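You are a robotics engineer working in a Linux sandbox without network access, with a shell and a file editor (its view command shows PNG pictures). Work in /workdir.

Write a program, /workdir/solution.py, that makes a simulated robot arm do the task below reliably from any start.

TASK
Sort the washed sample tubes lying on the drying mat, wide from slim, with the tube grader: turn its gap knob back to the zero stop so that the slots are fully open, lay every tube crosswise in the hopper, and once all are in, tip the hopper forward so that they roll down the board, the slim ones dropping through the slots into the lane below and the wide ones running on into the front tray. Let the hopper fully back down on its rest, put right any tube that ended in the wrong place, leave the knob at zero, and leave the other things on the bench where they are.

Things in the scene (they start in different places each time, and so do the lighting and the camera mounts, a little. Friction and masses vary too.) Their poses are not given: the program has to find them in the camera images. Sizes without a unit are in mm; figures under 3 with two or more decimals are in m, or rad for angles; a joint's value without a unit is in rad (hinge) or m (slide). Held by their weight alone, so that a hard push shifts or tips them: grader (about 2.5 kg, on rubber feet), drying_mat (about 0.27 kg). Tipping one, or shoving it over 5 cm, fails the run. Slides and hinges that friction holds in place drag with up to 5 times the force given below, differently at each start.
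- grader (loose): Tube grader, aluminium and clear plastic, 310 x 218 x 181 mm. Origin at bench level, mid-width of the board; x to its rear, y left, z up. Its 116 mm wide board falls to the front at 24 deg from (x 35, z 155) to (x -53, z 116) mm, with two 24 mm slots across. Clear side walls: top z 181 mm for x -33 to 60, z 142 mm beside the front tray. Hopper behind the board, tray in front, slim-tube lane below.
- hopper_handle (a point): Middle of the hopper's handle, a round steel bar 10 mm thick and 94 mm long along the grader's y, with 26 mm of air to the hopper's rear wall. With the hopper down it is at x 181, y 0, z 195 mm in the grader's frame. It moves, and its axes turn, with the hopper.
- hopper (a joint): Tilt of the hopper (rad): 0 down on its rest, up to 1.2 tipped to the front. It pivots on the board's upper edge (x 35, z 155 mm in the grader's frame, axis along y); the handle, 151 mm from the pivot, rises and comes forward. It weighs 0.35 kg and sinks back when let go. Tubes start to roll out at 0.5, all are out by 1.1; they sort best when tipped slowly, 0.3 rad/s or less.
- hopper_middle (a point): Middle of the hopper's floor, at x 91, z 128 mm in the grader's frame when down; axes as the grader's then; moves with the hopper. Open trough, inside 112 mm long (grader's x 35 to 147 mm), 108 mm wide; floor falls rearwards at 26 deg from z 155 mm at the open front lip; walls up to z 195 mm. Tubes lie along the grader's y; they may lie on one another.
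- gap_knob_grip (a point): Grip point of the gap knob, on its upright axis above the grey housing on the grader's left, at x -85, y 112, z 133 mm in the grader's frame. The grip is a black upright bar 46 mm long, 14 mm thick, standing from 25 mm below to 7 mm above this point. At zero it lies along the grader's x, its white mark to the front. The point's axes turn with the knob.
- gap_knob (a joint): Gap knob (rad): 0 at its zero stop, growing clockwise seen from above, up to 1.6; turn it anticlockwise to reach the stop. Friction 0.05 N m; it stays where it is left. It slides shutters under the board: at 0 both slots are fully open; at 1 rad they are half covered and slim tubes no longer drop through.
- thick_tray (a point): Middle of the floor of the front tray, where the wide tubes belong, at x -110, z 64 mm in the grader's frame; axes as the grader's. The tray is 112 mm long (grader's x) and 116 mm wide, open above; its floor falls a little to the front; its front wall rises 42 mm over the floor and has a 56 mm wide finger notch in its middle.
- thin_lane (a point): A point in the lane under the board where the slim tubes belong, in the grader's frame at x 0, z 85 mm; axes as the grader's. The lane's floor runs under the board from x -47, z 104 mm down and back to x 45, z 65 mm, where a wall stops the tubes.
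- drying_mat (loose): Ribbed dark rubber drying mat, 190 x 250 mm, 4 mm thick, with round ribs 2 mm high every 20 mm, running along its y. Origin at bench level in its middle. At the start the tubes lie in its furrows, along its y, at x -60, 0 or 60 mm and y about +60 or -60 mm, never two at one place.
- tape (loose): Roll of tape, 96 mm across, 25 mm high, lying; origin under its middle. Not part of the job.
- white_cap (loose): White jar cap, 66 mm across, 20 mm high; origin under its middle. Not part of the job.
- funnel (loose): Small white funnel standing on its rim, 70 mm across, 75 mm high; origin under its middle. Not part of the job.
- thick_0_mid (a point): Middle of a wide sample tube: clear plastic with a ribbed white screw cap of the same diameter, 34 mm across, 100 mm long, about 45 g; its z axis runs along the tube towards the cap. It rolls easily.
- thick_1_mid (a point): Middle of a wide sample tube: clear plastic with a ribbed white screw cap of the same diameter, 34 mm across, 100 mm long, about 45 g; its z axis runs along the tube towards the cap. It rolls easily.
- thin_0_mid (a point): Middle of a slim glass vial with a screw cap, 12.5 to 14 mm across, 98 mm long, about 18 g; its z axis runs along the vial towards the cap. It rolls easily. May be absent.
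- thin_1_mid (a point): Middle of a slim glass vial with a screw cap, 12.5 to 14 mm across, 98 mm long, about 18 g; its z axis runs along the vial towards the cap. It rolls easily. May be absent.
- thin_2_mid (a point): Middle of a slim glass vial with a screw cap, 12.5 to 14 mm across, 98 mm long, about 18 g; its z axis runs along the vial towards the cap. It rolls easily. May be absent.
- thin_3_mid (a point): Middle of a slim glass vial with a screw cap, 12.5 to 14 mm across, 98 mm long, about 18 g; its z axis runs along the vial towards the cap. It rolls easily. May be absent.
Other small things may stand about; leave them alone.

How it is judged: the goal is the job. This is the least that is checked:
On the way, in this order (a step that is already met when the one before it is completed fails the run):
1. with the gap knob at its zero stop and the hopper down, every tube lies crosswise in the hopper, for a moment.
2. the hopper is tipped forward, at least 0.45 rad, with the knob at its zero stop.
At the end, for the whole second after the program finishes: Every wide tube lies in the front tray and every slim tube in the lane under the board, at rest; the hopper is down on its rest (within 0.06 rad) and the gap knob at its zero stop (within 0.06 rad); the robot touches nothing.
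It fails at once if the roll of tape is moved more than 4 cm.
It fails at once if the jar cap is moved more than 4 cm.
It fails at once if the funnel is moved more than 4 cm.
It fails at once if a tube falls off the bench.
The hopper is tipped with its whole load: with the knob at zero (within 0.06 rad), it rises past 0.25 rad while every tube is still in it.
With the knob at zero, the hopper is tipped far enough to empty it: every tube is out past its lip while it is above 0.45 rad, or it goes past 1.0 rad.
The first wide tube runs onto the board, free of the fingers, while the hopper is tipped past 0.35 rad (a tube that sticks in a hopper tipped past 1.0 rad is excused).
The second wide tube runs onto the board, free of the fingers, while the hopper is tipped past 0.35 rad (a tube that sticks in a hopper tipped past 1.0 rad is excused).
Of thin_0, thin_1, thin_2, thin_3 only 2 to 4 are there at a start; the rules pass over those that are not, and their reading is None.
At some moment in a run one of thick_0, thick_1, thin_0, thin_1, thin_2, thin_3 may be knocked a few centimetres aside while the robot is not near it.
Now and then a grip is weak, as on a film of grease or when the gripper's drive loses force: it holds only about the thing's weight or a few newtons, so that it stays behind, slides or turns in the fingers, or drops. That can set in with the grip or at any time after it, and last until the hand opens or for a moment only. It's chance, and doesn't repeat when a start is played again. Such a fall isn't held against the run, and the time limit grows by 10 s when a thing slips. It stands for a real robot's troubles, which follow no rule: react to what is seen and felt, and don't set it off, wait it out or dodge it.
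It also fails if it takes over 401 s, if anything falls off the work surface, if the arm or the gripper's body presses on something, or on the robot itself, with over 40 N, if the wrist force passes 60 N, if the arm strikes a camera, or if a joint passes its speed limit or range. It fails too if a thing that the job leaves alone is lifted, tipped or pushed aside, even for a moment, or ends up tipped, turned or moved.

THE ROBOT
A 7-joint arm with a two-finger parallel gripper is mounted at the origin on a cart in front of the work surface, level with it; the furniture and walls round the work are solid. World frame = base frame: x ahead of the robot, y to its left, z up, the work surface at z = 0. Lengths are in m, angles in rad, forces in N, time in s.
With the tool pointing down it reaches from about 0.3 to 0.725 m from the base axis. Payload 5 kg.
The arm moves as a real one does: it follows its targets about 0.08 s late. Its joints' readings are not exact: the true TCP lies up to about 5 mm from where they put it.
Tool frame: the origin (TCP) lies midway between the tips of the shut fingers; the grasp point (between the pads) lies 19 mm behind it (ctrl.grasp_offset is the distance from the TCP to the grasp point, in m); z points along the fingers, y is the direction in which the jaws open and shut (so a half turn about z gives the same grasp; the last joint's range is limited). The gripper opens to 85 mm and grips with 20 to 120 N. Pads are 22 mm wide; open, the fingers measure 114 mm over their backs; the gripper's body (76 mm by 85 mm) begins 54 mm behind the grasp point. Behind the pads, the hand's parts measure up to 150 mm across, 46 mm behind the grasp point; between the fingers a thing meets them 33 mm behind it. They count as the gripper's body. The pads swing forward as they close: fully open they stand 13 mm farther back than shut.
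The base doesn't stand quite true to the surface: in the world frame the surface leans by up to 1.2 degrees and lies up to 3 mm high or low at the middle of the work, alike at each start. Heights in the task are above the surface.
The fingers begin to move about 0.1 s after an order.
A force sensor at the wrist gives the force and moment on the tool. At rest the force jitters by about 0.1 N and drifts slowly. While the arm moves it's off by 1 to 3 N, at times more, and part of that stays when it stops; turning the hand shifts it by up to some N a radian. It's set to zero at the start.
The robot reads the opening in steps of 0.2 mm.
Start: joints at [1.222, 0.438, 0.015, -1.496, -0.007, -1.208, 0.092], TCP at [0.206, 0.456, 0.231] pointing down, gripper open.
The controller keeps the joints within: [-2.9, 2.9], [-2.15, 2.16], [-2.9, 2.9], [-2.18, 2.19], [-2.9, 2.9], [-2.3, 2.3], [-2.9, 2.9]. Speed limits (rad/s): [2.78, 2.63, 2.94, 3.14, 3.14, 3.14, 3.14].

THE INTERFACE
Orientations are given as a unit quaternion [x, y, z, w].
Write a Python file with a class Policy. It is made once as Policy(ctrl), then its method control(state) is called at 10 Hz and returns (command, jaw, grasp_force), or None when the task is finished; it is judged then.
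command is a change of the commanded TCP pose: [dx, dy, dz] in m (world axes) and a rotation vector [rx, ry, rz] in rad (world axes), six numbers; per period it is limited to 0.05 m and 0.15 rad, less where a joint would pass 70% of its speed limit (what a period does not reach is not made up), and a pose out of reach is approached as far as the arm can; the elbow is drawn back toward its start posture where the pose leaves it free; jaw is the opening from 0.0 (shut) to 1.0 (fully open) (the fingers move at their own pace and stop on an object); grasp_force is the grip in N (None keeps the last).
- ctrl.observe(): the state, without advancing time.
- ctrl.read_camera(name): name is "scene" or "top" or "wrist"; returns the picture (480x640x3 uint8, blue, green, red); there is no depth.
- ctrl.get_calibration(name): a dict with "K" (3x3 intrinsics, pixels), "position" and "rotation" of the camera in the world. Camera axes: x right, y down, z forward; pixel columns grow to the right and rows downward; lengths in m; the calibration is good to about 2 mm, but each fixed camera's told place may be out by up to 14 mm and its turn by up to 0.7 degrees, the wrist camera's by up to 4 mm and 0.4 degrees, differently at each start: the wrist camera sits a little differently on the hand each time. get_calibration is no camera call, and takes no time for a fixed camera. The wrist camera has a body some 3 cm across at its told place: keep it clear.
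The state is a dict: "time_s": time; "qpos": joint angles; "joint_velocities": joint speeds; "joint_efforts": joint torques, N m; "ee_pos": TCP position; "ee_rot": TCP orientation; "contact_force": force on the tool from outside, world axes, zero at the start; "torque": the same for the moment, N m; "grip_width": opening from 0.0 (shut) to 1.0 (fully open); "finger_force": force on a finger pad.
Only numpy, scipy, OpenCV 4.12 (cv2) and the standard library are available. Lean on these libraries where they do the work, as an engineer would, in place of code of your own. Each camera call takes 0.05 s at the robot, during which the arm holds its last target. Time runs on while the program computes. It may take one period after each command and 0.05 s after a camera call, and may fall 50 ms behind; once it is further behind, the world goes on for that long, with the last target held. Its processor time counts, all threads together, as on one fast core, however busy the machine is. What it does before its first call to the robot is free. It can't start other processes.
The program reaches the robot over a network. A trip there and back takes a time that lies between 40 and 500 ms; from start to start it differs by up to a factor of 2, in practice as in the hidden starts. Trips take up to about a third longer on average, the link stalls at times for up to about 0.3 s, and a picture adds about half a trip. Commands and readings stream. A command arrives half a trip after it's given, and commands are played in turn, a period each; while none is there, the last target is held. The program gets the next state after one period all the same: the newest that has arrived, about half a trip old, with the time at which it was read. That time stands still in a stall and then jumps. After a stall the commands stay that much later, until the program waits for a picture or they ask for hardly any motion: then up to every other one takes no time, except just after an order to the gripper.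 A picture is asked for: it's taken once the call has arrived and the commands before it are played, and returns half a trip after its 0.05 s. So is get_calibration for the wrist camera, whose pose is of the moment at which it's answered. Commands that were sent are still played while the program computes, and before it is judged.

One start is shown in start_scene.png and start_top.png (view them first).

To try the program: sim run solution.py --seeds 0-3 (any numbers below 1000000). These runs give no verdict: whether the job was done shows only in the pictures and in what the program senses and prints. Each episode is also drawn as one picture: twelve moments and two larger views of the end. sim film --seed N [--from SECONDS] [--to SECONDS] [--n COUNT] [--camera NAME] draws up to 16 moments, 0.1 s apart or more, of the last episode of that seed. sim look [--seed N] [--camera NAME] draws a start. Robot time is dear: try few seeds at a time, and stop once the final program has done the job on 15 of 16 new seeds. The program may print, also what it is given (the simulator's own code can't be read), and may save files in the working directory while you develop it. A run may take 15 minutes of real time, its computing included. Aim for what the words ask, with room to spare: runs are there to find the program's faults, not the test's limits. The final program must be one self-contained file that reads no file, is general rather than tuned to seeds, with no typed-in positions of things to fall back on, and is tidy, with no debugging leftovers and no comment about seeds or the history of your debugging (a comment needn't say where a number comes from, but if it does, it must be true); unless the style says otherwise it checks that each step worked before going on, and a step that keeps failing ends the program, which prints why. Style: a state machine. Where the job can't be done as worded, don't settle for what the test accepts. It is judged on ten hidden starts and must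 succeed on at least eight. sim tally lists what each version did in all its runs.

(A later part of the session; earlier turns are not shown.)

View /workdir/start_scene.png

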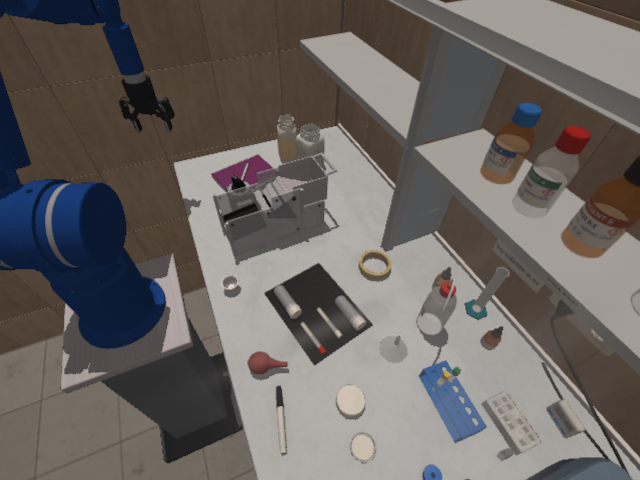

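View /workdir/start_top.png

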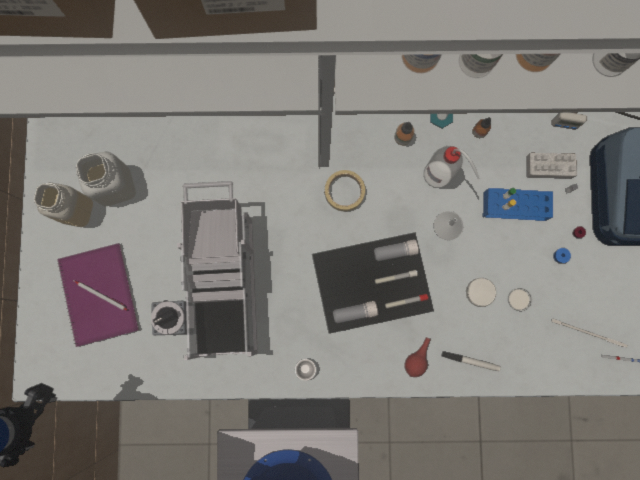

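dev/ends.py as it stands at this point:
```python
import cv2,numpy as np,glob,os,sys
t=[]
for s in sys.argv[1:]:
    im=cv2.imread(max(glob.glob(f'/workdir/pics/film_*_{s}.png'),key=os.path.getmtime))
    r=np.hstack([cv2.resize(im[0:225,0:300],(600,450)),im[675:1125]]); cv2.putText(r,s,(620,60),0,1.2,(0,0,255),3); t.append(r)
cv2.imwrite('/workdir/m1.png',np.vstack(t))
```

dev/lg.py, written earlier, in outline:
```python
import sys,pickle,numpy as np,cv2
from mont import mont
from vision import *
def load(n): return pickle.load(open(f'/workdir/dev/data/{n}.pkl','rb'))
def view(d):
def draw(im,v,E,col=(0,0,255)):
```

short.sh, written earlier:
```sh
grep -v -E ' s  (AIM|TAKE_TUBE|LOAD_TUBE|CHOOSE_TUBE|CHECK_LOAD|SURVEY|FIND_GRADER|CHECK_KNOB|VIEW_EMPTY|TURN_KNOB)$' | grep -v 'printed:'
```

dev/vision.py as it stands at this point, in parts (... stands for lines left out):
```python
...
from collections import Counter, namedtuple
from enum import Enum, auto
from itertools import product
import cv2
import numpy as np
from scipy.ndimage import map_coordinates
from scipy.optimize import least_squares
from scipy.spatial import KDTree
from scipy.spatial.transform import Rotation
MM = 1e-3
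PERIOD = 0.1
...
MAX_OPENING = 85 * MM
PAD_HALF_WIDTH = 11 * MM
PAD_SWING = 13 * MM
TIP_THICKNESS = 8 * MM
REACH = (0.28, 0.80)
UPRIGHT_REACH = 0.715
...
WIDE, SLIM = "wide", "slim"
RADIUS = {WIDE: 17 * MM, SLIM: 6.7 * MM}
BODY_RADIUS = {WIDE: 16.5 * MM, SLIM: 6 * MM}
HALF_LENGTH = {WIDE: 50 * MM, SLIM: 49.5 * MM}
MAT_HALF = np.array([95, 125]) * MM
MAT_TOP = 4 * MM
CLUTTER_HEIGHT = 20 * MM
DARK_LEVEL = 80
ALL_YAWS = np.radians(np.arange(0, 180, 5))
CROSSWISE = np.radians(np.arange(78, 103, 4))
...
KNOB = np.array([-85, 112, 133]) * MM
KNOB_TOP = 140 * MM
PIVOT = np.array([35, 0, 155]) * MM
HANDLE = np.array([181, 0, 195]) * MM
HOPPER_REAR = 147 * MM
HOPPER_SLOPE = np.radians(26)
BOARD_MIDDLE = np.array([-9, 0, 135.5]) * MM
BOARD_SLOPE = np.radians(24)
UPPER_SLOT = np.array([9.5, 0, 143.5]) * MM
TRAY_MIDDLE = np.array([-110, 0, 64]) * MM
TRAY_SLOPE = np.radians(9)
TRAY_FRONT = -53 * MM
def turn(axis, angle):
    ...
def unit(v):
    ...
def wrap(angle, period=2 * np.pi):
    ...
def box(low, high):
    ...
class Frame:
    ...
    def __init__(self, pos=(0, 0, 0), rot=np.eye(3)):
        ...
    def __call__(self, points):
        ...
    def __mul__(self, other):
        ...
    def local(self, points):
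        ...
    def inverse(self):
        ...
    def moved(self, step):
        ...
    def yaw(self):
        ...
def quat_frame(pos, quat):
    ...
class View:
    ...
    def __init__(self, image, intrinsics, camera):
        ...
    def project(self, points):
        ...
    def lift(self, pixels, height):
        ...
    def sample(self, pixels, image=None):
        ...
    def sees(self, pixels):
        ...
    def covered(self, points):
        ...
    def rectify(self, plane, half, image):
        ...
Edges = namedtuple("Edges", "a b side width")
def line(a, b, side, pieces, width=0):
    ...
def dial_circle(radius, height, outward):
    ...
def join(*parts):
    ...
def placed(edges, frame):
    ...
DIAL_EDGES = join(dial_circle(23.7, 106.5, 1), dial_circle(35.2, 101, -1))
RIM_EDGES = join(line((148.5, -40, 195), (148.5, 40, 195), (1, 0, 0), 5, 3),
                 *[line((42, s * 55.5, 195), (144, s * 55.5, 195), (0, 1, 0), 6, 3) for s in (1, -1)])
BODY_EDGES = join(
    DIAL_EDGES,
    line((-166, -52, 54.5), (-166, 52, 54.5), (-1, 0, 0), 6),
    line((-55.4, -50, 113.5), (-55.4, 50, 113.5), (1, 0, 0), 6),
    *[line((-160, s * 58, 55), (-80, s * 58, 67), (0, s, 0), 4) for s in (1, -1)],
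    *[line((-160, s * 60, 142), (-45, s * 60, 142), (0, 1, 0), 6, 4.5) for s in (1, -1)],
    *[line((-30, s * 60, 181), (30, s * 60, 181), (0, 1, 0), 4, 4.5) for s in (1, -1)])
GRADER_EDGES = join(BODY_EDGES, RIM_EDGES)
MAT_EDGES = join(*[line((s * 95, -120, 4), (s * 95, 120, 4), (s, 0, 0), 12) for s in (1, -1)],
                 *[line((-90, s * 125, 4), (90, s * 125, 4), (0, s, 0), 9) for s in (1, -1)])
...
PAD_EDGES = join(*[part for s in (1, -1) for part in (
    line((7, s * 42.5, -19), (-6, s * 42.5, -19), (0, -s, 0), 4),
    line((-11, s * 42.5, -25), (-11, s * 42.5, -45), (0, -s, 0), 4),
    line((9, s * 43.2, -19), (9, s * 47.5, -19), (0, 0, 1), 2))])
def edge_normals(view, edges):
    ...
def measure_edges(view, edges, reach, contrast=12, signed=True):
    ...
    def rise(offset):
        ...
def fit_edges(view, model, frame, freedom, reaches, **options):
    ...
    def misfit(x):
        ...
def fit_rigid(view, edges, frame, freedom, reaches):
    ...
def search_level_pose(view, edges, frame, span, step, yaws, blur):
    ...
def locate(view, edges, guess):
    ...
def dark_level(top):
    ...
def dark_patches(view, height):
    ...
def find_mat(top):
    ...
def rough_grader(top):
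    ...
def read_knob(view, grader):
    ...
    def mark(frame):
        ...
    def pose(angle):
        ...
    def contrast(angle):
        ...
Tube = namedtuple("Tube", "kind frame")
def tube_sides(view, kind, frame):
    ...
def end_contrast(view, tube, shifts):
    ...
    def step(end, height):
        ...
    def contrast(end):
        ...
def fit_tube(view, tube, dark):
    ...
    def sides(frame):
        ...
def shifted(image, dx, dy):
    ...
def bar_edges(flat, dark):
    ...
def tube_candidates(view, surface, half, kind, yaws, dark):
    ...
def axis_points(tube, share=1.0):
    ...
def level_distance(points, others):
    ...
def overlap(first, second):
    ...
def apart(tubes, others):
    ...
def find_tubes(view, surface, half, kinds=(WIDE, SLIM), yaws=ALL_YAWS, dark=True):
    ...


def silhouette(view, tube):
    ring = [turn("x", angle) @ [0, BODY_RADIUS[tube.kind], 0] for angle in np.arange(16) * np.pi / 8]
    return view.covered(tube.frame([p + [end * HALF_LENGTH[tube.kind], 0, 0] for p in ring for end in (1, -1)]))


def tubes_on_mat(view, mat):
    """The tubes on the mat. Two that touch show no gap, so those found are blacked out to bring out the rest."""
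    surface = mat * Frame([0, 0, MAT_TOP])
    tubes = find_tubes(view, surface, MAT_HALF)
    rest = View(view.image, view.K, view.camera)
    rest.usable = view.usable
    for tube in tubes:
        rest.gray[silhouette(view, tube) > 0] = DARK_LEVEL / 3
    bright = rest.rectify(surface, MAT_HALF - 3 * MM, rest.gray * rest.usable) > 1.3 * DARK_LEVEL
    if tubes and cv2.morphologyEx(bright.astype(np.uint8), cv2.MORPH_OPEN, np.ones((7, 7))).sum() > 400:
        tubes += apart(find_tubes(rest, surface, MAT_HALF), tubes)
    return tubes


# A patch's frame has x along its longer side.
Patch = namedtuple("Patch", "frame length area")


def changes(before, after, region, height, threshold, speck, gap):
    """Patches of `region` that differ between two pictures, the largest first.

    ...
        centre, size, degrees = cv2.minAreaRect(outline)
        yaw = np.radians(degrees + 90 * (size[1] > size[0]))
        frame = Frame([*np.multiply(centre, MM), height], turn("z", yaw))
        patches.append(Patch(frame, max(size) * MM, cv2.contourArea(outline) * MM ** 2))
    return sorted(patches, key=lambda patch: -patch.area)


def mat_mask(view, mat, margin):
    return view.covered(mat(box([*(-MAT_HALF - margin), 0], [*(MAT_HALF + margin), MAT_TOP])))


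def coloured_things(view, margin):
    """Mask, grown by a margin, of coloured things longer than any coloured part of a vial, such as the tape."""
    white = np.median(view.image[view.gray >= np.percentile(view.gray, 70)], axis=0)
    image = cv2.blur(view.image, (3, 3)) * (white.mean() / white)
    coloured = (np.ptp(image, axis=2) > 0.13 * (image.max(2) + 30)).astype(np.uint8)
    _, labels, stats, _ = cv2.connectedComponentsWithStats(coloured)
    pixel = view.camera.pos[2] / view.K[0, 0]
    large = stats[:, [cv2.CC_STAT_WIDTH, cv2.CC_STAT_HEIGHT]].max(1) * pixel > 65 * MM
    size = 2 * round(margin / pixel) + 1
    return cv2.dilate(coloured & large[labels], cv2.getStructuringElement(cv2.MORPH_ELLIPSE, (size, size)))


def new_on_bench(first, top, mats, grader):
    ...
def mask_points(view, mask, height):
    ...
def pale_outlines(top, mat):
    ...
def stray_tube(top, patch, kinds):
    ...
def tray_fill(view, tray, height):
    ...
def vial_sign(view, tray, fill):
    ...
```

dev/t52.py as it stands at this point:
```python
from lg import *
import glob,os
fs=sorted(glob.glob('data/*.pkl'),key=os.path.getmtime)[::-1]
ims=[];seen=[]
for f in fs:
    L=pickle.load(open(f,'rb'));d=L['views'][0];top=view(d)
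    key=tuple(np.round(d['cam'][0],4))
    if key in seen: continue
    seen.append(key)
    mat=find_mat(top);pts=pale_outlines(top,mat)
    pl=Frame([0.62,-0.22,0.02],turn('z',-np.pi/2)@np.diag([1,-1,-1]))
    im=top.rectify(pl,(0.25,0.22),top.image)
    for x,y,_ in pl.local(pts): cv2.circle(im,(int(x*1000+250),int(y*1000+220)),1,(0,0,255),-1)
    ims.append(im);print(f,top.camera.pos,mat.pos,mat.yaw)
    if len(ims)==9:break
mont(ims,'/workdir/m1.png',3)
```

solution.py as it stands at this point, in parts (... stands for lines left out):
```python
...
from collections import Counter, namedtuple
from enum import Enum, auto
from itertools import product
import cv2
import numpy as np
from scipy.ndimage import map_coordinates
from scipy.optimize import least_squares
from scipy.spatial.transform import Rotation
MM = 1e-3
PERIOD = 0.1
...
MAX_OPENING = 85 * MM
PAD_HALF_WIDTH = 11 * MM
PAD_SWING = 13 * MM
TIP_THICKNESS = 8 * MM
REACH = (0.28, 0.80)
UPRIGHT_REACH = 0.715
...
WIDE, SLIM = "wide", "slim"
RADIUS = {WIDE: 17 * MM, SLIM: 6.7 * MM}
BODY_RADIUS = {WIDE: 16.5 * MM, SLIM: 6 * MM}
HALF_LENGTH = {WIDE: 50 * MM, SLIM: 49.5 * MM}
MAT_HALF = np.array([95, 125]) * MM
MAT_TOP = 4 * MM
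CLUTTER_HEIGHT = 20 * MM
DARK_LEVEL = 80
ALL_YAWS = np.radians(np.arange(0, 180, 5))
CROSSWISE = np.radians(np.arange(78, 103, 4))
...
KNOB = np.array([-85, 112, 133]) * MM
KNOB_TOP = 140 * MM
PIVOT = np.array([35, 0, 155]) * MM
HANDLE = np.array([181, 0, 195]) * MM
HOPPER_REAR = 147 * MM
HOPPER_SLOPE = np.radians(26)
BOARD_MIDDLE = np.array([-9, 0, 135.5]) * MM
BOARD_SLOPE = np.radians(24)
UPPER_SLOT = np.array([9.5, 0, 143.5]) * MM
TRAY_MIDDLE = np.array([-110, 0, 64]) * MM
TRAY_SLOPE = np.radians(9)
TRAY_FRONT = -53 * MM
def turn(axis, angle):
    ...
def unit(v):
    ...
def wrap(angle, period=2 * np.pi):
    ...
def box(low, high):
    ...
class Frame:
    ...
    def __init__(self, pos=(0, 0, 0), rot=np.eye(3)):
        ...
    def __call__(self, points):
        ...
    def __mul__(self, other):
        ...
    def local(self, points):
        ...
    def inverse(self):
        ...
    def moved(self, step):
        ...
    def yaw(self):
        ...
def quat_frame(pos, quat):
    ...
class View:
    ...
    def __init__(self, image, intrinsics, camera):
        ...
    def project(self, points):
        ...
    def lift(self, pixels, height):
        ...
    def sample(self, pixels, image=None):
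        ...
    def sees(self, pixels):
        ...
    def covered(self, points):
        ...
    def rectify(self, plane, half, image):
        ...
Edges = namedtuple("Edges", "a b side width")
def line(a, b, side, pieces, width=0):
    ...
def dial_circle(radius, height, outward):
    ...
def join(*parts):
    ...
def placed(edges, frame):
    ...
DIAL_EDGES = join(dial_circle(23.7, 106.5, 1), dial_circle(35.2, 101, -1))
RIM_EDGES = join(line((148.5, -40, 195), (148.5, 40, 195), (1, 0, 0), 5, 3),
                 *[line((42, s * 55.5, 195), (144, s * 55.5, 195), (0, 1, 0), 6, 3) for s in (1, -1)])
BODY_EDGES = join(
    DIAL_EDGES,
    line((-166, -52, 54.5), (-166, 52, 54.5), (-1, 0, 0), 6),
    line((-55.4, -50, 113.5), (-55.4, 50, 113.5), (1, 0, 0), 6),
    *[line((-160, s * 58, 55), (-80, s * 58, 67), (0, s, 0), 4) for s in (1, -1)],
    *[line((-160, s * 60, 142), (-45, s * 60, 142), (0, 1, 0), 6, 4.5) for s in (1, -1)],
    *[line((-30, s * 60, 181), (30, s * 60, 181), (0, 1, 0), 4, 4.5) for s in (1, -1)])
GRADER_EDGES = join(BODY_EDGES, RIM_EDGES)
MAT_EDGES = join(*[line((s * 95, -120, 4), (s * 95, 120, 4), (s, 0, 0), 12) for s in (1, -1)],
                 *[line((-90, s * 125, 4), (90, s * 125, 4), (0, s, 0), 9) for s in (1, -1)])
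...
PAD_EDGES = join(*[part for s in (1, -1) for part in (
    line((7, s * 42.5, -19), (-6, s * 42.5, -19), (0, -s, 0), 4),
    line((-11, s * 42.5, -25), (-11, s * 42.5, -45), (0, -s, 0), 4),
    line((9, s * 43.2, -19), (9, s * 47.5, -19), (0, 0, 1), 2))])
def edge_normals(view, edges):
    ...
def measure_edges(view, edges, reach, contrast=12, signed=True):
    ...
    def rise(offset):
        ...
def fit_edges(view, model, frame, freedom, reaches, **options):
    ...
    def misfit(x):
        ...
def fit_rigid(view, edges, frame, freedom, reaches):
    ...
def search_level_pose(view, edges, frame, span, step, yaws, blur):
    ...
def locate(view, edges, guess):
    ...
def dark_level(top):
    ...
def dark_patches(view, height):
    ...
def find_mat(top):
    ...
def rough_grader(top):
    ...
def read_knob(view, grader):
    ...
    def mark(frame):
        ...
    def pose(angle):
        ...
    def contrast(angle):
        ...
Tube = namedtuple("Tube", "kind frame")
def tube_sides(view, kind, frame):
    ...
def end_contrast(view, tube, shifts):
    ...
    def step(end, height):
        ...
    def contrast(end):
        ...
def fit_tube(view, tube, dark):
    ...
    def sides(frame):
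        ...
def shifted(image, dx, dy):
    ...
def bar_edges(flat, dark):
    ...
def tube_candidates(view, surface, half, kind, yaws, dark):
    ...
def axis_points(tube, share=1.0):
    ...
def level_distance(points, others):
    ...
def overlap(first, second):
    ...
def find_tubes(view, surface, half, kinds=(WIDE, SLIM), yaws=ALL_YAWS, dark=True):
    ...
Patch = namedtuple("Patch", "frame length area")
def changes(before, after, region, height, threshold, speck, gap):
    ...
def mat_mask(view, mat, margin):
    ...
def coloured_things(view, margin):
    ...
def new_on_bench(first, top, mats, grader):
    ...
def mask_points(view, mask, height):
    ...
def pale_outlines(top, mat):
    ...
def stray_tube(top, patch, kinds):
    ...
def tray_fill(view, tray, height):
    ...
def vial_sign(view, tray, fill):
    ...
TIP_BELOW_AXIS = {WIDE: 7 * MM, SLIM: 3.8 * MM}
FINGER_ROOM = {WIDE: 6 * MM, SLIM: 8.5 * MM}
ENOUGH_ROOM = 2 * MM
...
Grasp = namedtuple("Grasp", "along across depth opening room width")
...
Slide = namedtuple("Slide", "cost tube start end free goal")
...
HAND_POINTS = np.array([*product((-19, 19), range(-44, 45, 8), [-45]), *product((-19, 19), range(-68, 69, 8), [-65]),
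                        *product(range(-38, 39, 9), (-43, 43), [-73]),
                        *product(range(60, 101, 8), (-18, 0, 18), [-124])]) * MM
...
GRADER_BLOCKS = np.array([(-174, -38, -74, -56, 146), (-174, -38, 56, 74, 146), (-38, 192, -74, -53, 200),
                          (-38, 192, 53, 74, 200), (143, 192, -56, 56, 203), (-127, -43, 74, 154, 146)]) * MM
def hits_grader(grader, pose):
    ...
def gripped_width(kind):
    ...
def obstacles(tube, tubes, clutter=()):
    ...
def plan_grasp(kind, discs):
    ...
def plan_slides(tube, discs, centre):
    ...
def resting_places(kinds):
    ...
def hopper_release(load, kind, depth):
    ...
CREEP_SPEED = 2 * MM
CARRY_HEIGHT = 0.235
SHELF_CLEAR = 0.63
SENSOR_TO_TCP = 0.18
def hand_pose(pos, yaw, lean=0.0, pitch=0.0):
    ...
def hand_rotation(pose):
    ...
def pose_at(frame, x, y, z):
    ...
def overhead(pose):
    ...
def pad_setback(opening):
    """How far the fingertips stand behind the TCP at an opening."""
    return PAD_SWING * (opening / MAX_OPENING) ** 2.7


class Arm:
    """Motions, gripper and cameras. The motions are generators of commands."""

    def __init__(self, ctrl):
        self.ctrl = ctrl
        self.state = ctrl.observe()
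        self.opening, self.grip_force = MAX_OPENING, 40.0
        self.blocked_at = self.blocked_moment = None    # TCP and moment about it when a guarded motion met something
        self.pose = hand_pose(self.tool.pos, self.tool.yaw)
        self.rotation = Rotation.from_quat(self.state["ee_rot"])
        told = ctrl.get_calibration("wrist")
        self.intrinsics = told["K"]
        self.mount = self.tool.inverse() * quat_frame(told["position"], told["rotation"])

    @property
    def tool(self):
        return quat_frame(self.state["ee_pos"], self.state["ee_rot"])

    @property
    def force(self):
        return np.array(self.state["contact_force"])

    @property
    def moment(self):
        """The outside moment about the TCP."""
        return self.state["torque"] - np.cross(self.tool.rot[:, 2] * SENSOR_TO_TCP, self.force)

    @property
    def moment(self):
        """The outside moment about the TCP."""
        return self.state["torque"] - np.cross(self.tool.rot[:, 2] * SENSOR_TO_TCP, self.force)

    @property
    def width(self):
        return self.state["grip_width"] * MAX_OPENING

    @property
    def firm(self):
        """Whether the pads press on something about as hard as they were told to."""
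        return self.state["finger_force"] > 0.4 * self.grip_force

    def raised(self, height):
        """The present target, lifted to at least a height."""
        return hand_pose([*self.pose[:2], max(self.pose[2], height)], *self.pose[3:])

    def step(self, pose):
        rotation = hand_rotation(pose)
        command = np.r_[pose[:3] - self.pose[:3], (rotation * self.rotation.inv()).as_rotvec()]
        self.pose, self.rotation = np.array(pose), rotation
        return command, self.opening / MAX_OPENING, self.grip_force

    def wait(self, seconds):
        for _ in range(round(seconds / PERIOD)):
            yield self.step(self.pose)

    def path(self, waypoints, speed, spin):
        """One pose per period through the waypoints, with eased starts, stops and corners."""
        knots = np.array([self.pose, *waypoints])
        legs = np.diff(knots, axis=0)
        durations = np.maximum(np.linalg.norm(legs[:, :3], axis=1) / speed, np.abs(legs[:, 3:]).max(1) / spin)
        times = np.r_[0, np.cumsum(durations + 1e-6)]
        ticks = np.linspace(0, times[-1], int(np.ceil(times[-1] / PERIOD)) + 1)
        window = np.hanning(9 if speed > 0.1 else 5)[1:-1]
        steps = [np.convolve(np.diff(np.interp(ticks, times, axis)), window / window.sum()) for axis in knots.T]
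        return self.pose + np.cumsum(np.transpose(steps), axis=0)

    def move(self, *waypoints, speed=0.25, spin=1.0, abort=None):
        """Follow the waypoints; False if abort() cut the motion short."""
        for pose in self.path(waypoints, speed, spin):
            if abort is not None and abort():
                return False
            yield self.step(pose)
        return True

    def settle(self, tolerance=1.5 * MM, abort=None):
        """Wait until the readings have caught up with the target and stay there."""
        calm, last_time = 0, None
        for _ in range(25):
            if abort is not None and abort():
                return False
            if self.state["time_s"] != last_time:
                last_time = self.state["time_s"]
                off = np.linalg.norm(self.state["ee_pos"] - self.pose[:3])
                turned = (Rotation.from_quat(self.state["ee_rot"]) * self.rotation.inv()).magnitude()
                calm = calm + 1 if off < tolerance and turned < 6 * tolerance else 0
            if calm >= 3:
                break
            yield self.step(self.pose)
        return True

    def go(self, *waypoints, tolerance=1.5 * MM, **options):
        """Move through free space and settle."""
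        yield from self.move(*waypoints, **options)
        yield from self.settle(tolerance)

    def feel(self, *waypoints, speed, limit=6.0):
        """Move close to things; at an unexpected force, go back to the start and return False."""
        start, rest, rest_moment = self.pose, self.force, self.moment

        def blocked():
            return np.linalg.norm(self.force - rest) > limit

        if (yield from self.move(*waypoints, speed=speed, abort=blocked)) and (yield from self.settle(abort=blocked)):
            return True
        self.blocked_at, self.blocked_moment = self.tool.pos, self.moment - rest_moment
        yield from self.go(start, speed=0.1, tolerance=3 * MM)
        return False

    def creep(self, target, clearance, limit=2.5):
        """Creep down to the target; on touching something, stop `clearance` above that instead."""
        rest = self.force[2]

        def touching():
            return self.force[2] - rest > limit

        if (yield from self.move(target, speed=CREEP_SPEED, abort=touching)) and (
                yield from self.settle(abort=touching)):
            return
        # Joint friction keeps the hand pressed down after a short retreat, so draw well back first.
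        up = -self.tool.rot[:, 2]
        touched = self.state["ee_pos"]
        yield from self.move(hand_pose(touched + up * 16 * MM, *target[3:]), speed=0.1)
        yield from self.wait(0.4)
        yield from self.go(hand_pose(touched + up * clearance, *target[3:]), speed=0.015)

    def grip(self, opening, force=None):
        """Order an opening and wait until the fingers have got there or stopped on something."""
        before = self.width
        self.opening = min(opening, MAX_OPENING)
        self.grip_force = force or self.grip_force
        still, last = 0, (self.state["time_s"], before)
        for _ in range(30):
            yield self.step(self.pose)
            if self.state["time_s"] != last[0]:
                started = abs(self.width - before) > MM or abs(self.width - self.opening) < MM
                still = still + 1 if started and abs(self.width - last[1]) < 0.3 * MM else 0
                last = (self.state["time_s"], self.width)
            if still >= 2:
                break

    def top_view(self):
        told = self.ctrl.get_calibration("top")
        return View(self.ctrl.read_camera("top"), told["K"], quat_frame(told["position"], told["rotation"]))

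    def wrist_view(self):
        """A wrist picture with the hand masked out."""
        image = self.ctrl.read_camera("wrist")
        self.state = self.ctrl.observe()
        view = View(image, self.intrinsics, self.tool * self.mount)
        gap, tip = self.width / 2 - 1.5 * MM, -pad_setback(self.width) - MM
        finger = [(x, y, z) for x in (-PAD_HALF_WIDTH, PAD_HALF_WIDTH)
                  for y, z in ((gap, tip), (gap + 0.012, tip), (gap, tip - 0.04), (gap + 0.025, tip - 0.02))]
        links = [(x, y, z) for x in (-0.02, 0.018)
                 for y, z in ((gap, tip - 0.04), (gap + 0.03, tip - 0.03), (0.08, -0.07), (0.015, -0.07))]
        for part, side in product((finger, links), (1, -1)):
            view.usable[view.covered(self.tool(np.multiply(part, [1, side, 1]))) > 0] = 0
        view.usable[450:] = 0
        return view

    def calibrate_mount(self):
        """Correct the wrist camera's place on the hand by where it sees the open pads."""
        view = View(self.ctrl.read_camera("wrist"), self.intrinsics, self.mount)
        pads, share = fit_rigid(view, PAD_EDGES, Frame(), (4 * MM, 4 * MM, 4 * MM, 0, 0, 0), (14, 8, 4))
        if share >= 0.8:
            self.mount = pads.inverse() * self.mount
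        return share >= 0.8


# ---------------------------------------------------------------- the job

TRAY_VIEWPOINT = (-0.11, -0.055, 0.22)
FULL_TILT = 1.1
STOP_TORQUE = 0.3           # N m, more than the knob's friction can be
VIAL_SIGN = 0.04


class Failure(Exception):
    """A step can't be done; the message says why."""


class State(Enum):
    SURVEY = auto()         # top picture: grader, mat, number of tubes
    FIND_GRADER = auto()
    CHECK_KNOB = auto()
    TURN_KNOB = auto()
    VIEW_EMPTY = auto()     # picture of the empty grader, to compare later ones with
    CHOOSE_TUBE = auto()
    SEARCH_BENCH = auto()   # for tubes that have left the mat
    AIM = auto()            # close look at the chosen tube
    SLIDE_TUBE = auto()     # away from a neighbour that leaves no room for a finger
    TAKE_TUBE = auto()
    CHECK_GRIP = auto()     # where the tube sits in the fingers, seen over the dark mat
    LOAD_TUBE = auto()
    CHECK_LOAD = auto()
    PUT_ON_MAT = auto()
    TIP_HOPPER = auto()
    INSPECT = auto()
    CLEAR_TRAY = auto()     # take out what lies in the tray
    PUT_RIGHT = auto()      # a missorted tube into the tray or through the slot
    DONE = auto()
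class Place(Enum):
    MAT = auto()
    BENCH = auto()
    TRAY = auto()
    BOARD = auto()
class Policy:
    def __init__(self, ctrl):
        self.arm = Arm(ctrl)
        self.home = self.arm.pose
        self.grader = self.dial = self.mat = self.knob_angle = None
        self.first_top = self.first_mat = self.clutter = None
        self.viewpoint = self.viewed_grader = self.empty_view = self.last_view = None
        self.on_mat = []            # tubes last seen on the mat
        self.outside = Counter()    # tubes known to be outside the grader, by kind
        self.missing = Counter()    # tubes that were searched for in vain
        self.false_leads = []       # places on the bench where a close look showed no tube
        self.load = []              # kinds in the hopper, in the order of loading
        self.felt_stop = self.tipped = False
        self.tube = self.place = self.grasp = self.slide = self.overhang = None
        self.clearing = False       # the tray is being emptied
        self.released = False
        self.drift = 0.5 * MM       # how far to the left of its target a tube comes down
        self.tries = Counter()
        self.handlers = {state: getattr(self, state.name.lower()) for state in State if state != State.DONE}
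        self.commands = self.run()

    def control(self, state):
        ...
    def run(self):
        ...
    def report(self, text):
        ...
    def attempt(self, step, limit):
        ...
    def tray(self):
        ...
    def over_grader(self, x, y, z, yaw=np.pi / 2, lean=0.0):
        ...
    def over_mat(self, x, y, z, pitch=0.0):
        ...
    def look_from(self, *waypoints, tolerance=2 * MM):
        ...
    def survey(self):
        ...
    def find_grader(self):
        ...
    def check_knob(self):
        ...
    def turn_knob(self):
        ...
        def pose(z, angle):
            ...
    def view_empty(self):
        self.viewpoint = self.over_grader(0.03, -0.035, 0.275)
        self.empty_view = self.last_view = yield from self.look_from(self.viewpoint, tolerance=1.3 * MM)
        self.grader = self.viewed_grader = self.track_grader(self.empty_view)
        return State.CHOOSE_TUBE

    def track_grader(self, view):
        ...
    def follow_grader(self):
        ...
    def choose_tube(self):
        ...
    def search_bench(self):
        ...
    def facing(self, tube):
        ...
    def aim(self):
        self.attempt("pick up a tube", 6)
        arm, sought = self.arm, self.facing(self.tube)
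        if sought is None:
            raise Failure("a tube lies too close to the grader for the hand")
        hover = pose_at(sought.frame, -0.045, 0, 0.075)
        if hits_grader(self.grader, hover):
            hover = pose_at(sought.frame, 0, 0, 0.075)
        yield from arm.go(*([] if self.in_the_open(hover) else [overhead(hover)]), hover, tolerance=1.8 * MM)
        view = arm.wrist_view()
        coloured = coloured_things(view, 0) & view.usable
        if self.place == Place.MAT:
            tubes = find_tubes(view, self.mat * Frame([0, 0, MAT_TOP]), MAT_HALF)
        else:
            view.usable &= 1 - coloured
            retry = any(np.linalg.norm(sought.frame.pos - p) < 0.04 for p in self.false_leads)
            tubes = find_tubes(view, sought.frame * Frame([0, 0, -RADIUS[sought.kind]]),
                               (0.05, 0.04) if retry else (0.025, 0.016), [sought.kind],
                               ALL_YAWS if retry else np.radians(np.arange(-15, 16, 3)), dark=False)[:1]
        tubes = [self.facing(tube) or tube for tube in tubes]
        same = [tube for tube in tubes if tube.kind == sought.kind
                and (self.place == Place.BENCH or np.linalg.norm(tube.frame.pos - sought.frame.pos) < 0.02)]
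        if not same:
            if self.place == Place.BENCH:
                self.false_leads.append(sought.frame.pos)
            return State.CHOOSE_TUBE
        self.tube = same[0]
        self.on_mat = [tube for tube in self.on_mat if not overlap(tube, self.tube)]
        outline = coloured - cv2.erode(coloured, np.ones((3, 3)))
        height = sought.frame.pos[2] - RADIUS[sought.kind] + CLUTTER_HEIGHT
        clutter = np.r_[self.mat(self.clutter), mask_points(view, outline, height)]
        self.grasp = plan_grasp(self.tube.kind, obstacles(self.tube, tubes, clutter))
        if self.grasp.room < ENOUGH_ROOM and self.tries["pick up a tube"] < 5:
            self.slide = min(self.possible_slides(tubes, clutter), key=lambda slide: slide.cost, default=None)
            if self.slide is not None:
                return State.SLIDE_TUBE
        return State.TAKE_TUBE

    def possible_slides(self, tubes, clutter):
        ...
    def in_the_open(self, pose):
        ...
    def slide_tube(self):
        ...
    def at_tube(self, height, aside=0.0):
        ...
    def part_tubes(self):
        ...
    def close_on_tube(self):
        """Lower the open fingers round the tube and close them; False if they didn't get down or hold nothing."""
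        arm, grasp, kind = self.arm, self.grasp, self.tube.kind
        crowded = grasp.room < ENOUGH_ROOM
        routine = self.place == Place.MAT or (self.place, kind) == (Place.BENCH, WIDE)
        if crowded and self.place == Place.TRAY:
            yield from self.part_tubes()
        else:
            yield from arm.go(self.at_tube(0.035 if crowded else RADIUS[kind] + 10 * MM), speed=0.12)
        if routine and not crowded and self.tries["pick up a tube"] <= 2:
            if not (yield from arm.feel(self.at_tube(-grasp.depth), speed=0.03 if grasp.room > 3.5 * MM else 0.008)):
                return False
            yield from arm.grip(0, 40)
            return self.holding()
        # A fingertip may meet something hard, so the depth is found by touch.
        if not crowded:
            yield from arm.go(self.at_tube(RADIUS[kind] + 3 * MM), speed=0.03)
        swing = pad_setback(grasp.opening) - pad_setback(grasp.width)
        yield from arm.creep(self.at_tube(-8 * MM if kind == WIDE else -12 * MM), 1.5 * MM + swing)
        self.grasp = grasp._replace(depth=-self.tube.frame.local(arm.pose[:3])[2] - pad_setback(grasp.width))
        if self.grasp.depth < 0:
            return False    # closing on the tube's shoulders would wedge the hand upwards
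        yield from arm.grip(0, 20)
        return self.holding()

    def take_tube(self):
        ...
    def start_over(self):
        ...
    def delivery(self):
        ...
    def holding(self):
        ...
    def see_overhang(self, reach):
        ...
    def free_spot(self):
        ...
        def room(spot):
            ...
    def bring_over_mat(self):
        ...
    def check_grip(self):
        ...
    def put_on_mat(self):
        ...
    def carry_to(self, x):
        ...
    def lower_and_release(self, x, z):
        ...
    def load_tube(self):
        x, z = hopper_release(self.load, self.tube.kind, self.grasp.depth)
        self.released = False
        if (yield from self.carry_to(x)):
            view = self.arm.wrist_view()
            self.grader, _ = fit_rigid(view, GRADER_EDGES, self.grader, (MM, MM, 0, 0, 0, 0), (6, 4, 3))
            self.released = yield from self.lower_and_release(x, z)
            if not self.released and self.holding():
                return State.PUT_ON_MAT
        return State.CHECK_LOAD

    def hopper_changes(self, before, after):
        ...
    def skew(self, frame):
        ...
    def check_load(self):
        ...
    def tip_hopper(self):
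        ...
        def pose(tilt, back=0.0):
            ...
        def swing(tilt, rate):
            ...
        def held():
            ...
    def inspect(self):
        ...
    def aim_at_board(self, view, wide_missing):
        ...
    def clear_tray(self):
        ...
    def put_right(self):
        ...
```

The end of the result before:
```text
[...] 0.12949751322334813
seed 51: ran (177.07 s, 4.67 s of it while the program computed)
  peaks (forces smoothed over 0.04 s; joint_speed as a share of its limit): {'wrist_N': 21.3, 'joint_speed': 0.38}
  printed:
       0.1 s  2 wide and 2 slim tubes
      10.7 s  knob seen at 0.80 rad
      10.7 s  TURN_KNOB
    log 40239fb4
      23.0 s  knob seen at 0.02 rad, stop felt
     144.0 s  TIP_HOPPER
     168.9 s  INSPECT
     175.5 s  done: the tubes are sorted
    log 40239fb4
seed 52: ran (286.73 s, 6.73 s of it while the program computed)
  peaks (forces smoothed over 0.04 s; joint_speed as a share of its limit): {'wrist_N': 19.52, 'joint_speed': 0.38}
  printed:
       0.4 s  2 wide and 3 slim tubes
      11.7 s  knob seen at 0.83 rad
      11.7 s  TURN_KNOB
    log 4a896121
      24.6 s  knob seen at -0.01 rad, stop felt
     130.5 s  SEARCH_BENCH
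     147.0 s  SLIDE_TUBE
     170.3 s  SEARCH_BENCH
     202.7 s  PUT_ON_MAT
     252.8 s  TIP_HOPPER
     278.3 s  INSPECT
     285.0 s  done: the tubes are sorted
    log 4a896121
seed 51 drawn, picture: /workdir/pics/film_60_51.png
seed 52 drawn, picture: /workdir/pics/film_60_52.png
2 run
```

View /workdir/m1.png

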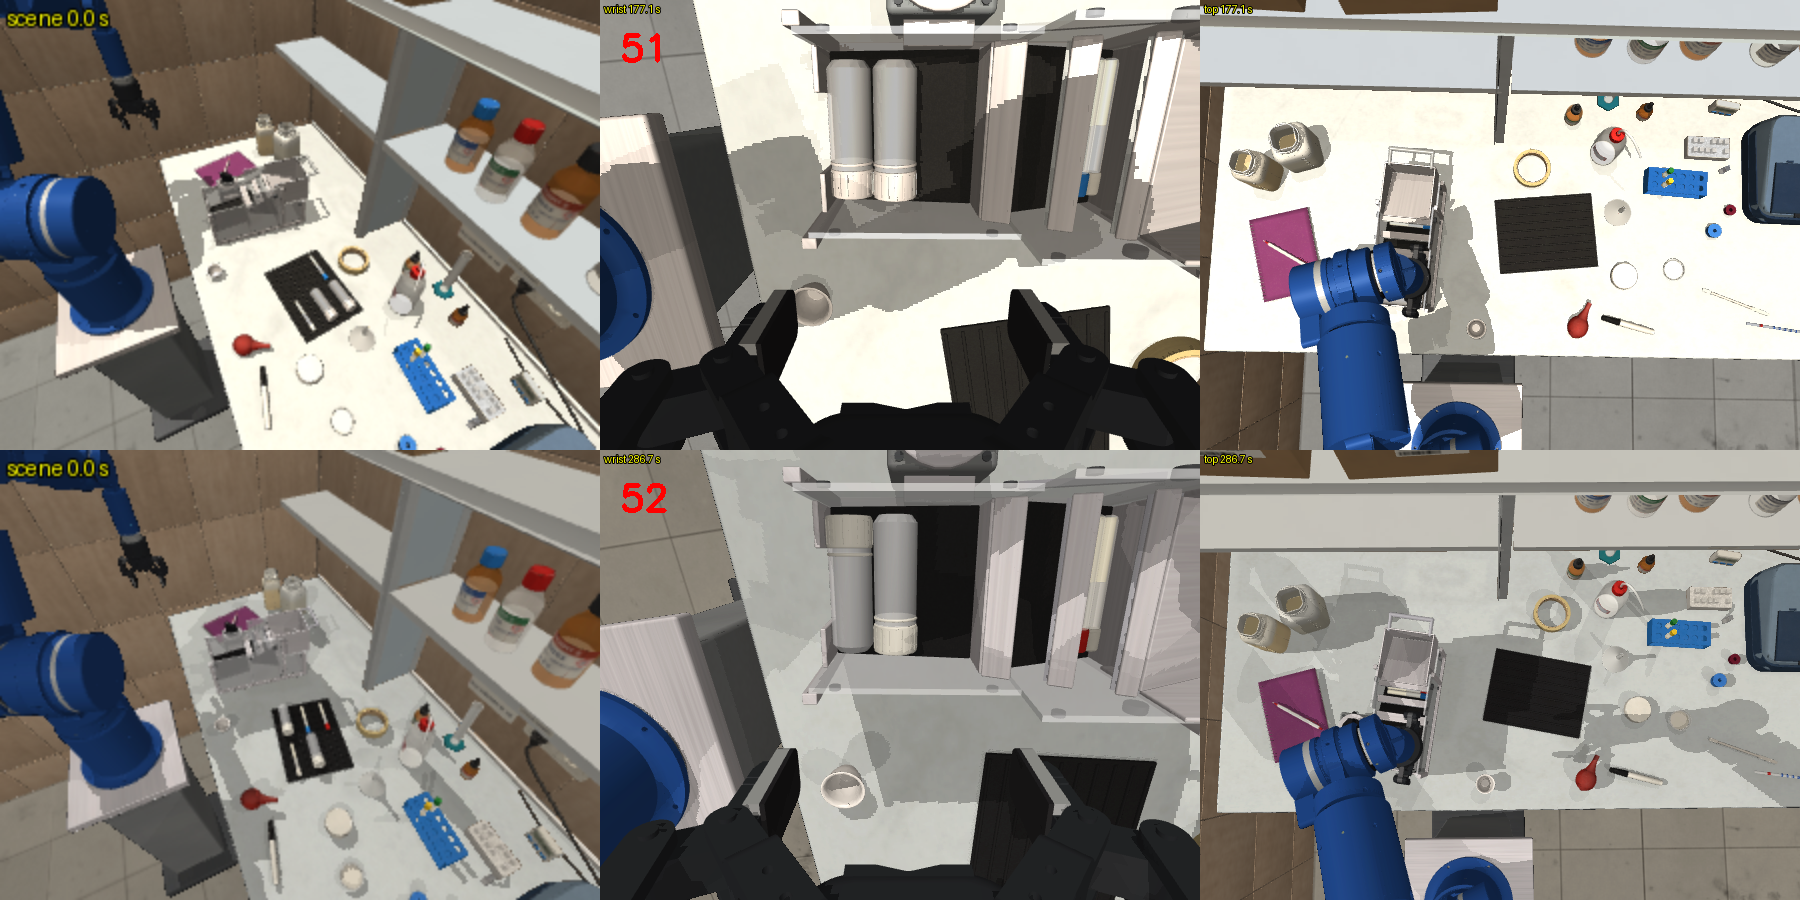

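```bash
cd /workdir/dev; cat vision.py policy.py > ../solution.py; cp vision.py vision_v5.py; cp policy.py policy_v5.py; cd ..; sim run solution.py --seeds 53-56 | tee dev/o_53.txt | sh dev/short.sh; python3 dev/ends.py 53 54 55 56
```

View /workdir/m1.png

```text
seed 53: ran (222.47 s, 6.44 s of it while the program computed)
  peaks (forces smoothed over 0.04 s; joint_speed as a share of its limit): {'wrist_N': 24.59, 'joint_speed': 0.39}
       0.2 s  2 wide and 4 slim tubes
       9.7 s  knob seen at 1.01 rad
      22.5 s  knob seen at 0.03 rad, stop felt
     189.5 s  TIP_HOPPER
     214.5 s  INSPECT
     221.0 s  done: the tubes are sorted
seed 54: stopped at 36.86 s: the force at the wrist passed 60 N (36.86 s, 1.77 s of it while the program computed)
  peaks (forces smoothed over 0.04 s; joint_speed as a share of its limit): {'wrist_N': 61.42, 'joint_speed': 0.39}
       0.1 s  2 wide and 4 slim tubes
       9.6 s  knob seen at 1.19 rad
      22.6 s  knob seen at 0.02 rad, stop felt
seed 55: ran (157.87 s, 4.2 s of it while the program computed)
  peaks (forces smoothed over 0.04 s; joint_speed as a share of its limit): {'wrist_N': 28.66, 'joint_speed': 0.38}
       0.1 s  2 wide and 2 slim tubes
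      10.4 s  knob seen at 0.69 rad
      22.2 s  knob seen at -0.01 rad, stop felt
     123.8 s  TIP_HOPPER
     149.0 s  INSPECT
     156.4 s  done: the tubes are sorted
seed 56: ran (194.32 s, 5.83 s of it while the program computed)
  peaks (forces smoothed over 0.04 s; joint_speed as a share of its limit): {'wrist_N': 19.31, 'joint_speed': 0.38}
       0.1 s  2 wide and 3 slim tubes
      10.1 s  knob seen at 0.95 rad
      22.5 s  knob seen at 0.01 rad, stop felt
     162.1 s  TIP_HOPPER
     186.8 s  INSPECT
     192.8 s  done: the tubes are sorted
seed 53 drawn, picture: /workdir/pics/film_64_53.png
seed 54 drawn, picture: /workdir/pics/film_64_54.png
seed 55 drawn, picture: /workdir/pics/film_64_55.png
seed 56 drawn, picture: /workdir/pics/film_64_56.png
4 run
```

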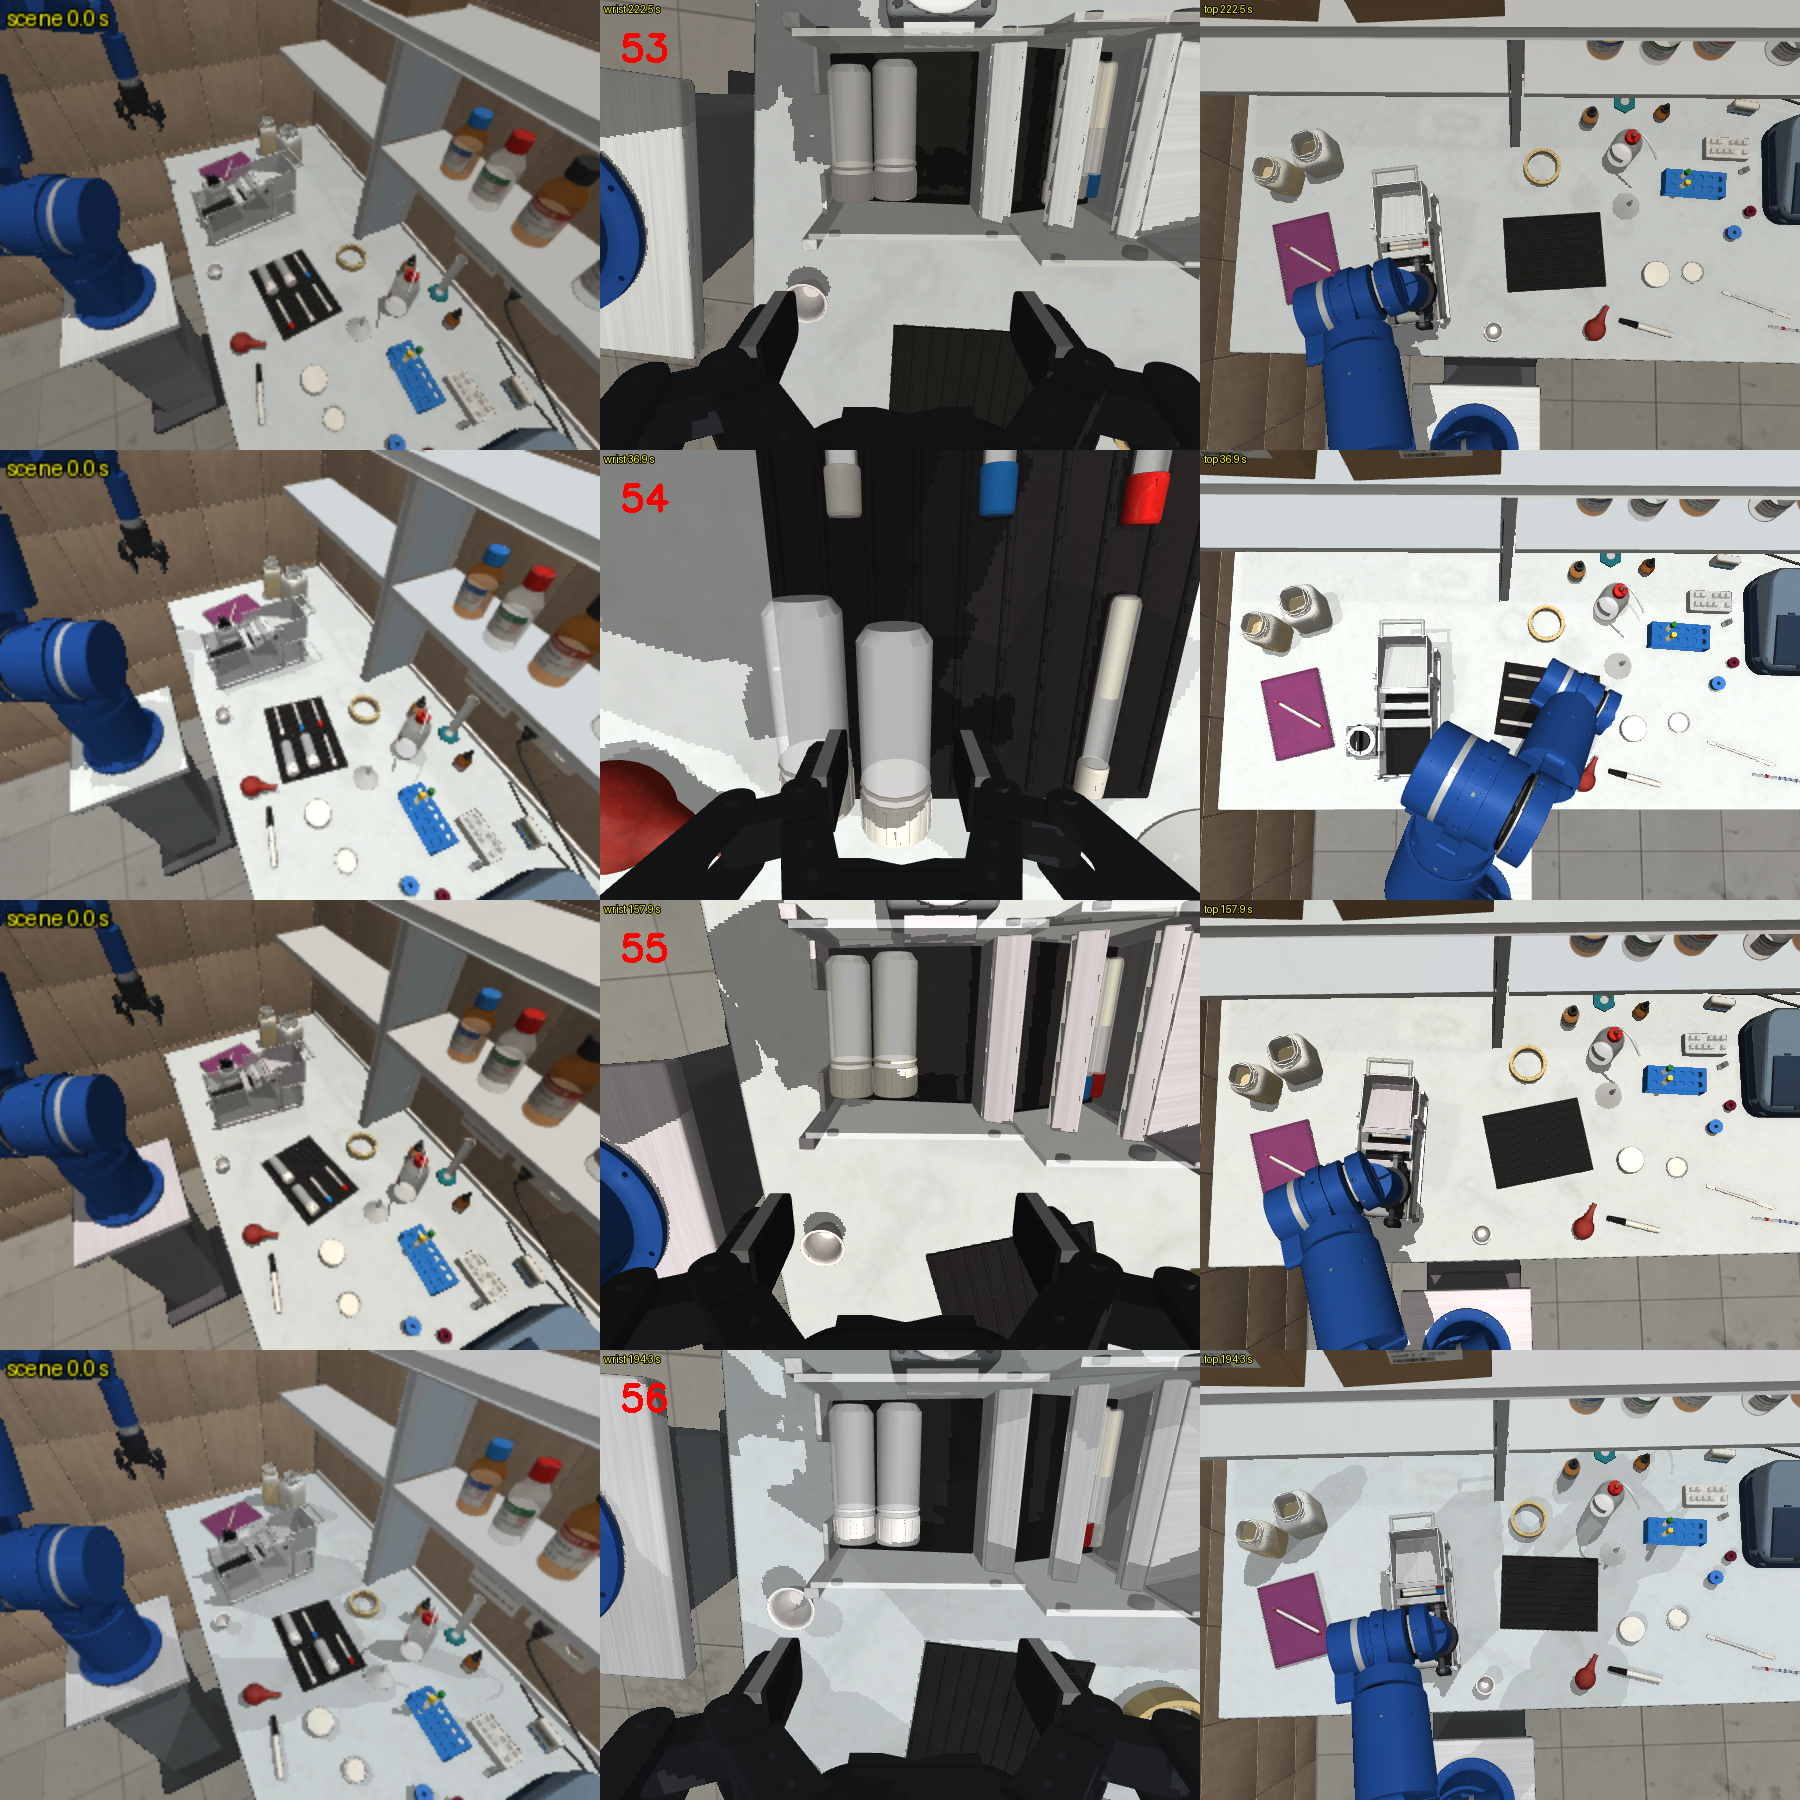

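```bash
cd /workdir/dev; python3 - <<'E'
v=open('vision.py').read()
old=v[v.index('def tubes_on_mat('):v.index("# A patch's frame")]
new='''def unexplained(view, mat, tubes):
    """Mask of what is bright on the mat and belongs to none of these tubes."""
    bright = (view.gray > 1.3 * DARK_LEVEL) & mat_mask(view, mat, -3 * MM) & view.usable
    for tube in tubes:
        bright &= 1 - silhouette(view, tube)
    size = round(7 * MM * view.K[0, 0] / view.camera.pos[2]) | 1
    return cv2.morphologyEx(bright, cv2.MORPH_OPEN, np.ones((size, size)))


def tubes_on_mat(view, mat):
    """The tubes on the mat. Two that touch show no gap, so those found are blacked out to bring out the rest."""
    surface = mat * Frame([0, 0, MAT_TOP])
    tubes = find_tubes(view, surface, MAT_HALF)
    if tubes and unexplained(view, mat, tubes).any():
        rest = View(view.image, view.K, view.camera)
        rest.usable = view.usable
        for tube in tubes:
            rest.gray[silhouette(view, tube) > 0] = DARK_LEVEL / 3
        tubes += apart(find_tubes(rest, surface, MAT_HALF), tubes)
    return tubes


'''
v=v.replace(old,new)
mm=v[v.index('def mat_mask('):v.index('def coloured_things(')]
v=v.replace(mm,'').replace('def unexplained(',mm+'def unexplained(')
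open('vision.py','w').write(v)
p=open('policy.py').read()
def rep(a,b):
    global p
    assert p.count(a)==1,(p.count(a),a)
    p=p.replace(a,b)
rep('''        outline = coloured - cv2.erode(coloured, np.ones((3, 3)))
''','''        things = coloured | unexplained(view, self.mat, tubes)
        outline = things - cv2.erode(things, np.ones((3, 3)))
''')
rep('''        self.grasp = plan_grasp(self.tube.kind, obstacles(self.tube, tubes, clutter))
''','''        self.grasp = plan_grasp(self.tube.kind, obstacles(self.tube, tubes, clutter))
        # Only over the dark mat is a tube sure to show; elsewhere one that is unaccounted for may lie under a finger.
        fingers = self.tube.frame([(0, side * (self.grasp.opening / 2 + TIP_THICKNESS), 0) for side in (1, -1)])
        self.in_plain_view = ((np.abs(self.mat.local(fingers)[:, :2]) < MAT_HALF - 3 * MM).all()
                              or len(tubes) >= sum(self.outside.values()))
''')
rep('''        routine = self.place == Place.MAT or (self.place, kind) == (Place.BENCH, WIDE)
''','''        routine = self.in_plain_view and (self.place == Place.MAT or (self.place, kind) == (Place.BENCH, WIDE))
''')
rep("        self.released = False\n        self.drift","        self.released = self.in_plain_view = False\n        self.drift")
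open('policy.py','w').write(p)
E
cat vision.py policy.py > full.py; awk 'length>120 {print NR": "$0}' full.py
cat > t55.py <<'E'
from lg import *
import glob,os,full as F
from multiprocessing import Pool
def job(f):
    out=[];n=0;far=[];fm=None
    try: L=pickle.load(open(f,'rb'))
    except Exception: return f,0,[]
    for i,d in enumerate(L['views']):
        if d.get('mat') is None: continue
        v=view(d);mat=Frame(*d['mat'])
        if d['state']=='CHOOSE_TUBE':
            mat,sh=locate(v,MAT_EDGES,mat);far=tubes_on_mat(v,mat)
        elif d['state']=='AIM' and far:
            t=tubes_on_mat(v,mat);t+=apart(far,t);n+=1
            u=unexplained(v,mat,t)
            if u.any():
                g=Frame(*d['tool'])([0.045,0,0.075]);s=min(t,key=lambda x:np.linalg.norm(x.frame.pos-g))
                pts=mask_points(v,u-cv2.erode(u,np.ones((3,3))),0.024)
                out.append((i,int(u.sum()),[round(F.plan_grasp(s.kind,F.obstacles(s,t,c)).room*1e3,1) for c in((),pts)],(mat.local(pts).mean(0)*1e3).round()))
    return f,n,out
fs=sorted(glob.glob('data/*.pkl'),key=os.path.getmtime)[::-1][:44]
for f,n,out in Pool(4).map(job,fs):
    print(f,n,out)
E
python3 t55.py
```

```text
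multiprocessing.pool.RemoteTraceback: 
"""
Traceback (most recent call last):
  File "/workdir/dev/t55.py", line 8, in job
    for i,d in enumerate(L['views']):
                         ~^^^^^^^^^
TypeError: list indices must be integers or slices, not str
"""

The above exception was the direct cause of the following exception:

Traceback (most recent call last):
  File "/workdir/dev/t55.py", line 22, in <module>
    for f,n,out in Pool(4).map(job,fs):
                   ~~~~~~~~~~~^^^^^^^^
TypeError: list indices must be integers or slices, not str
```

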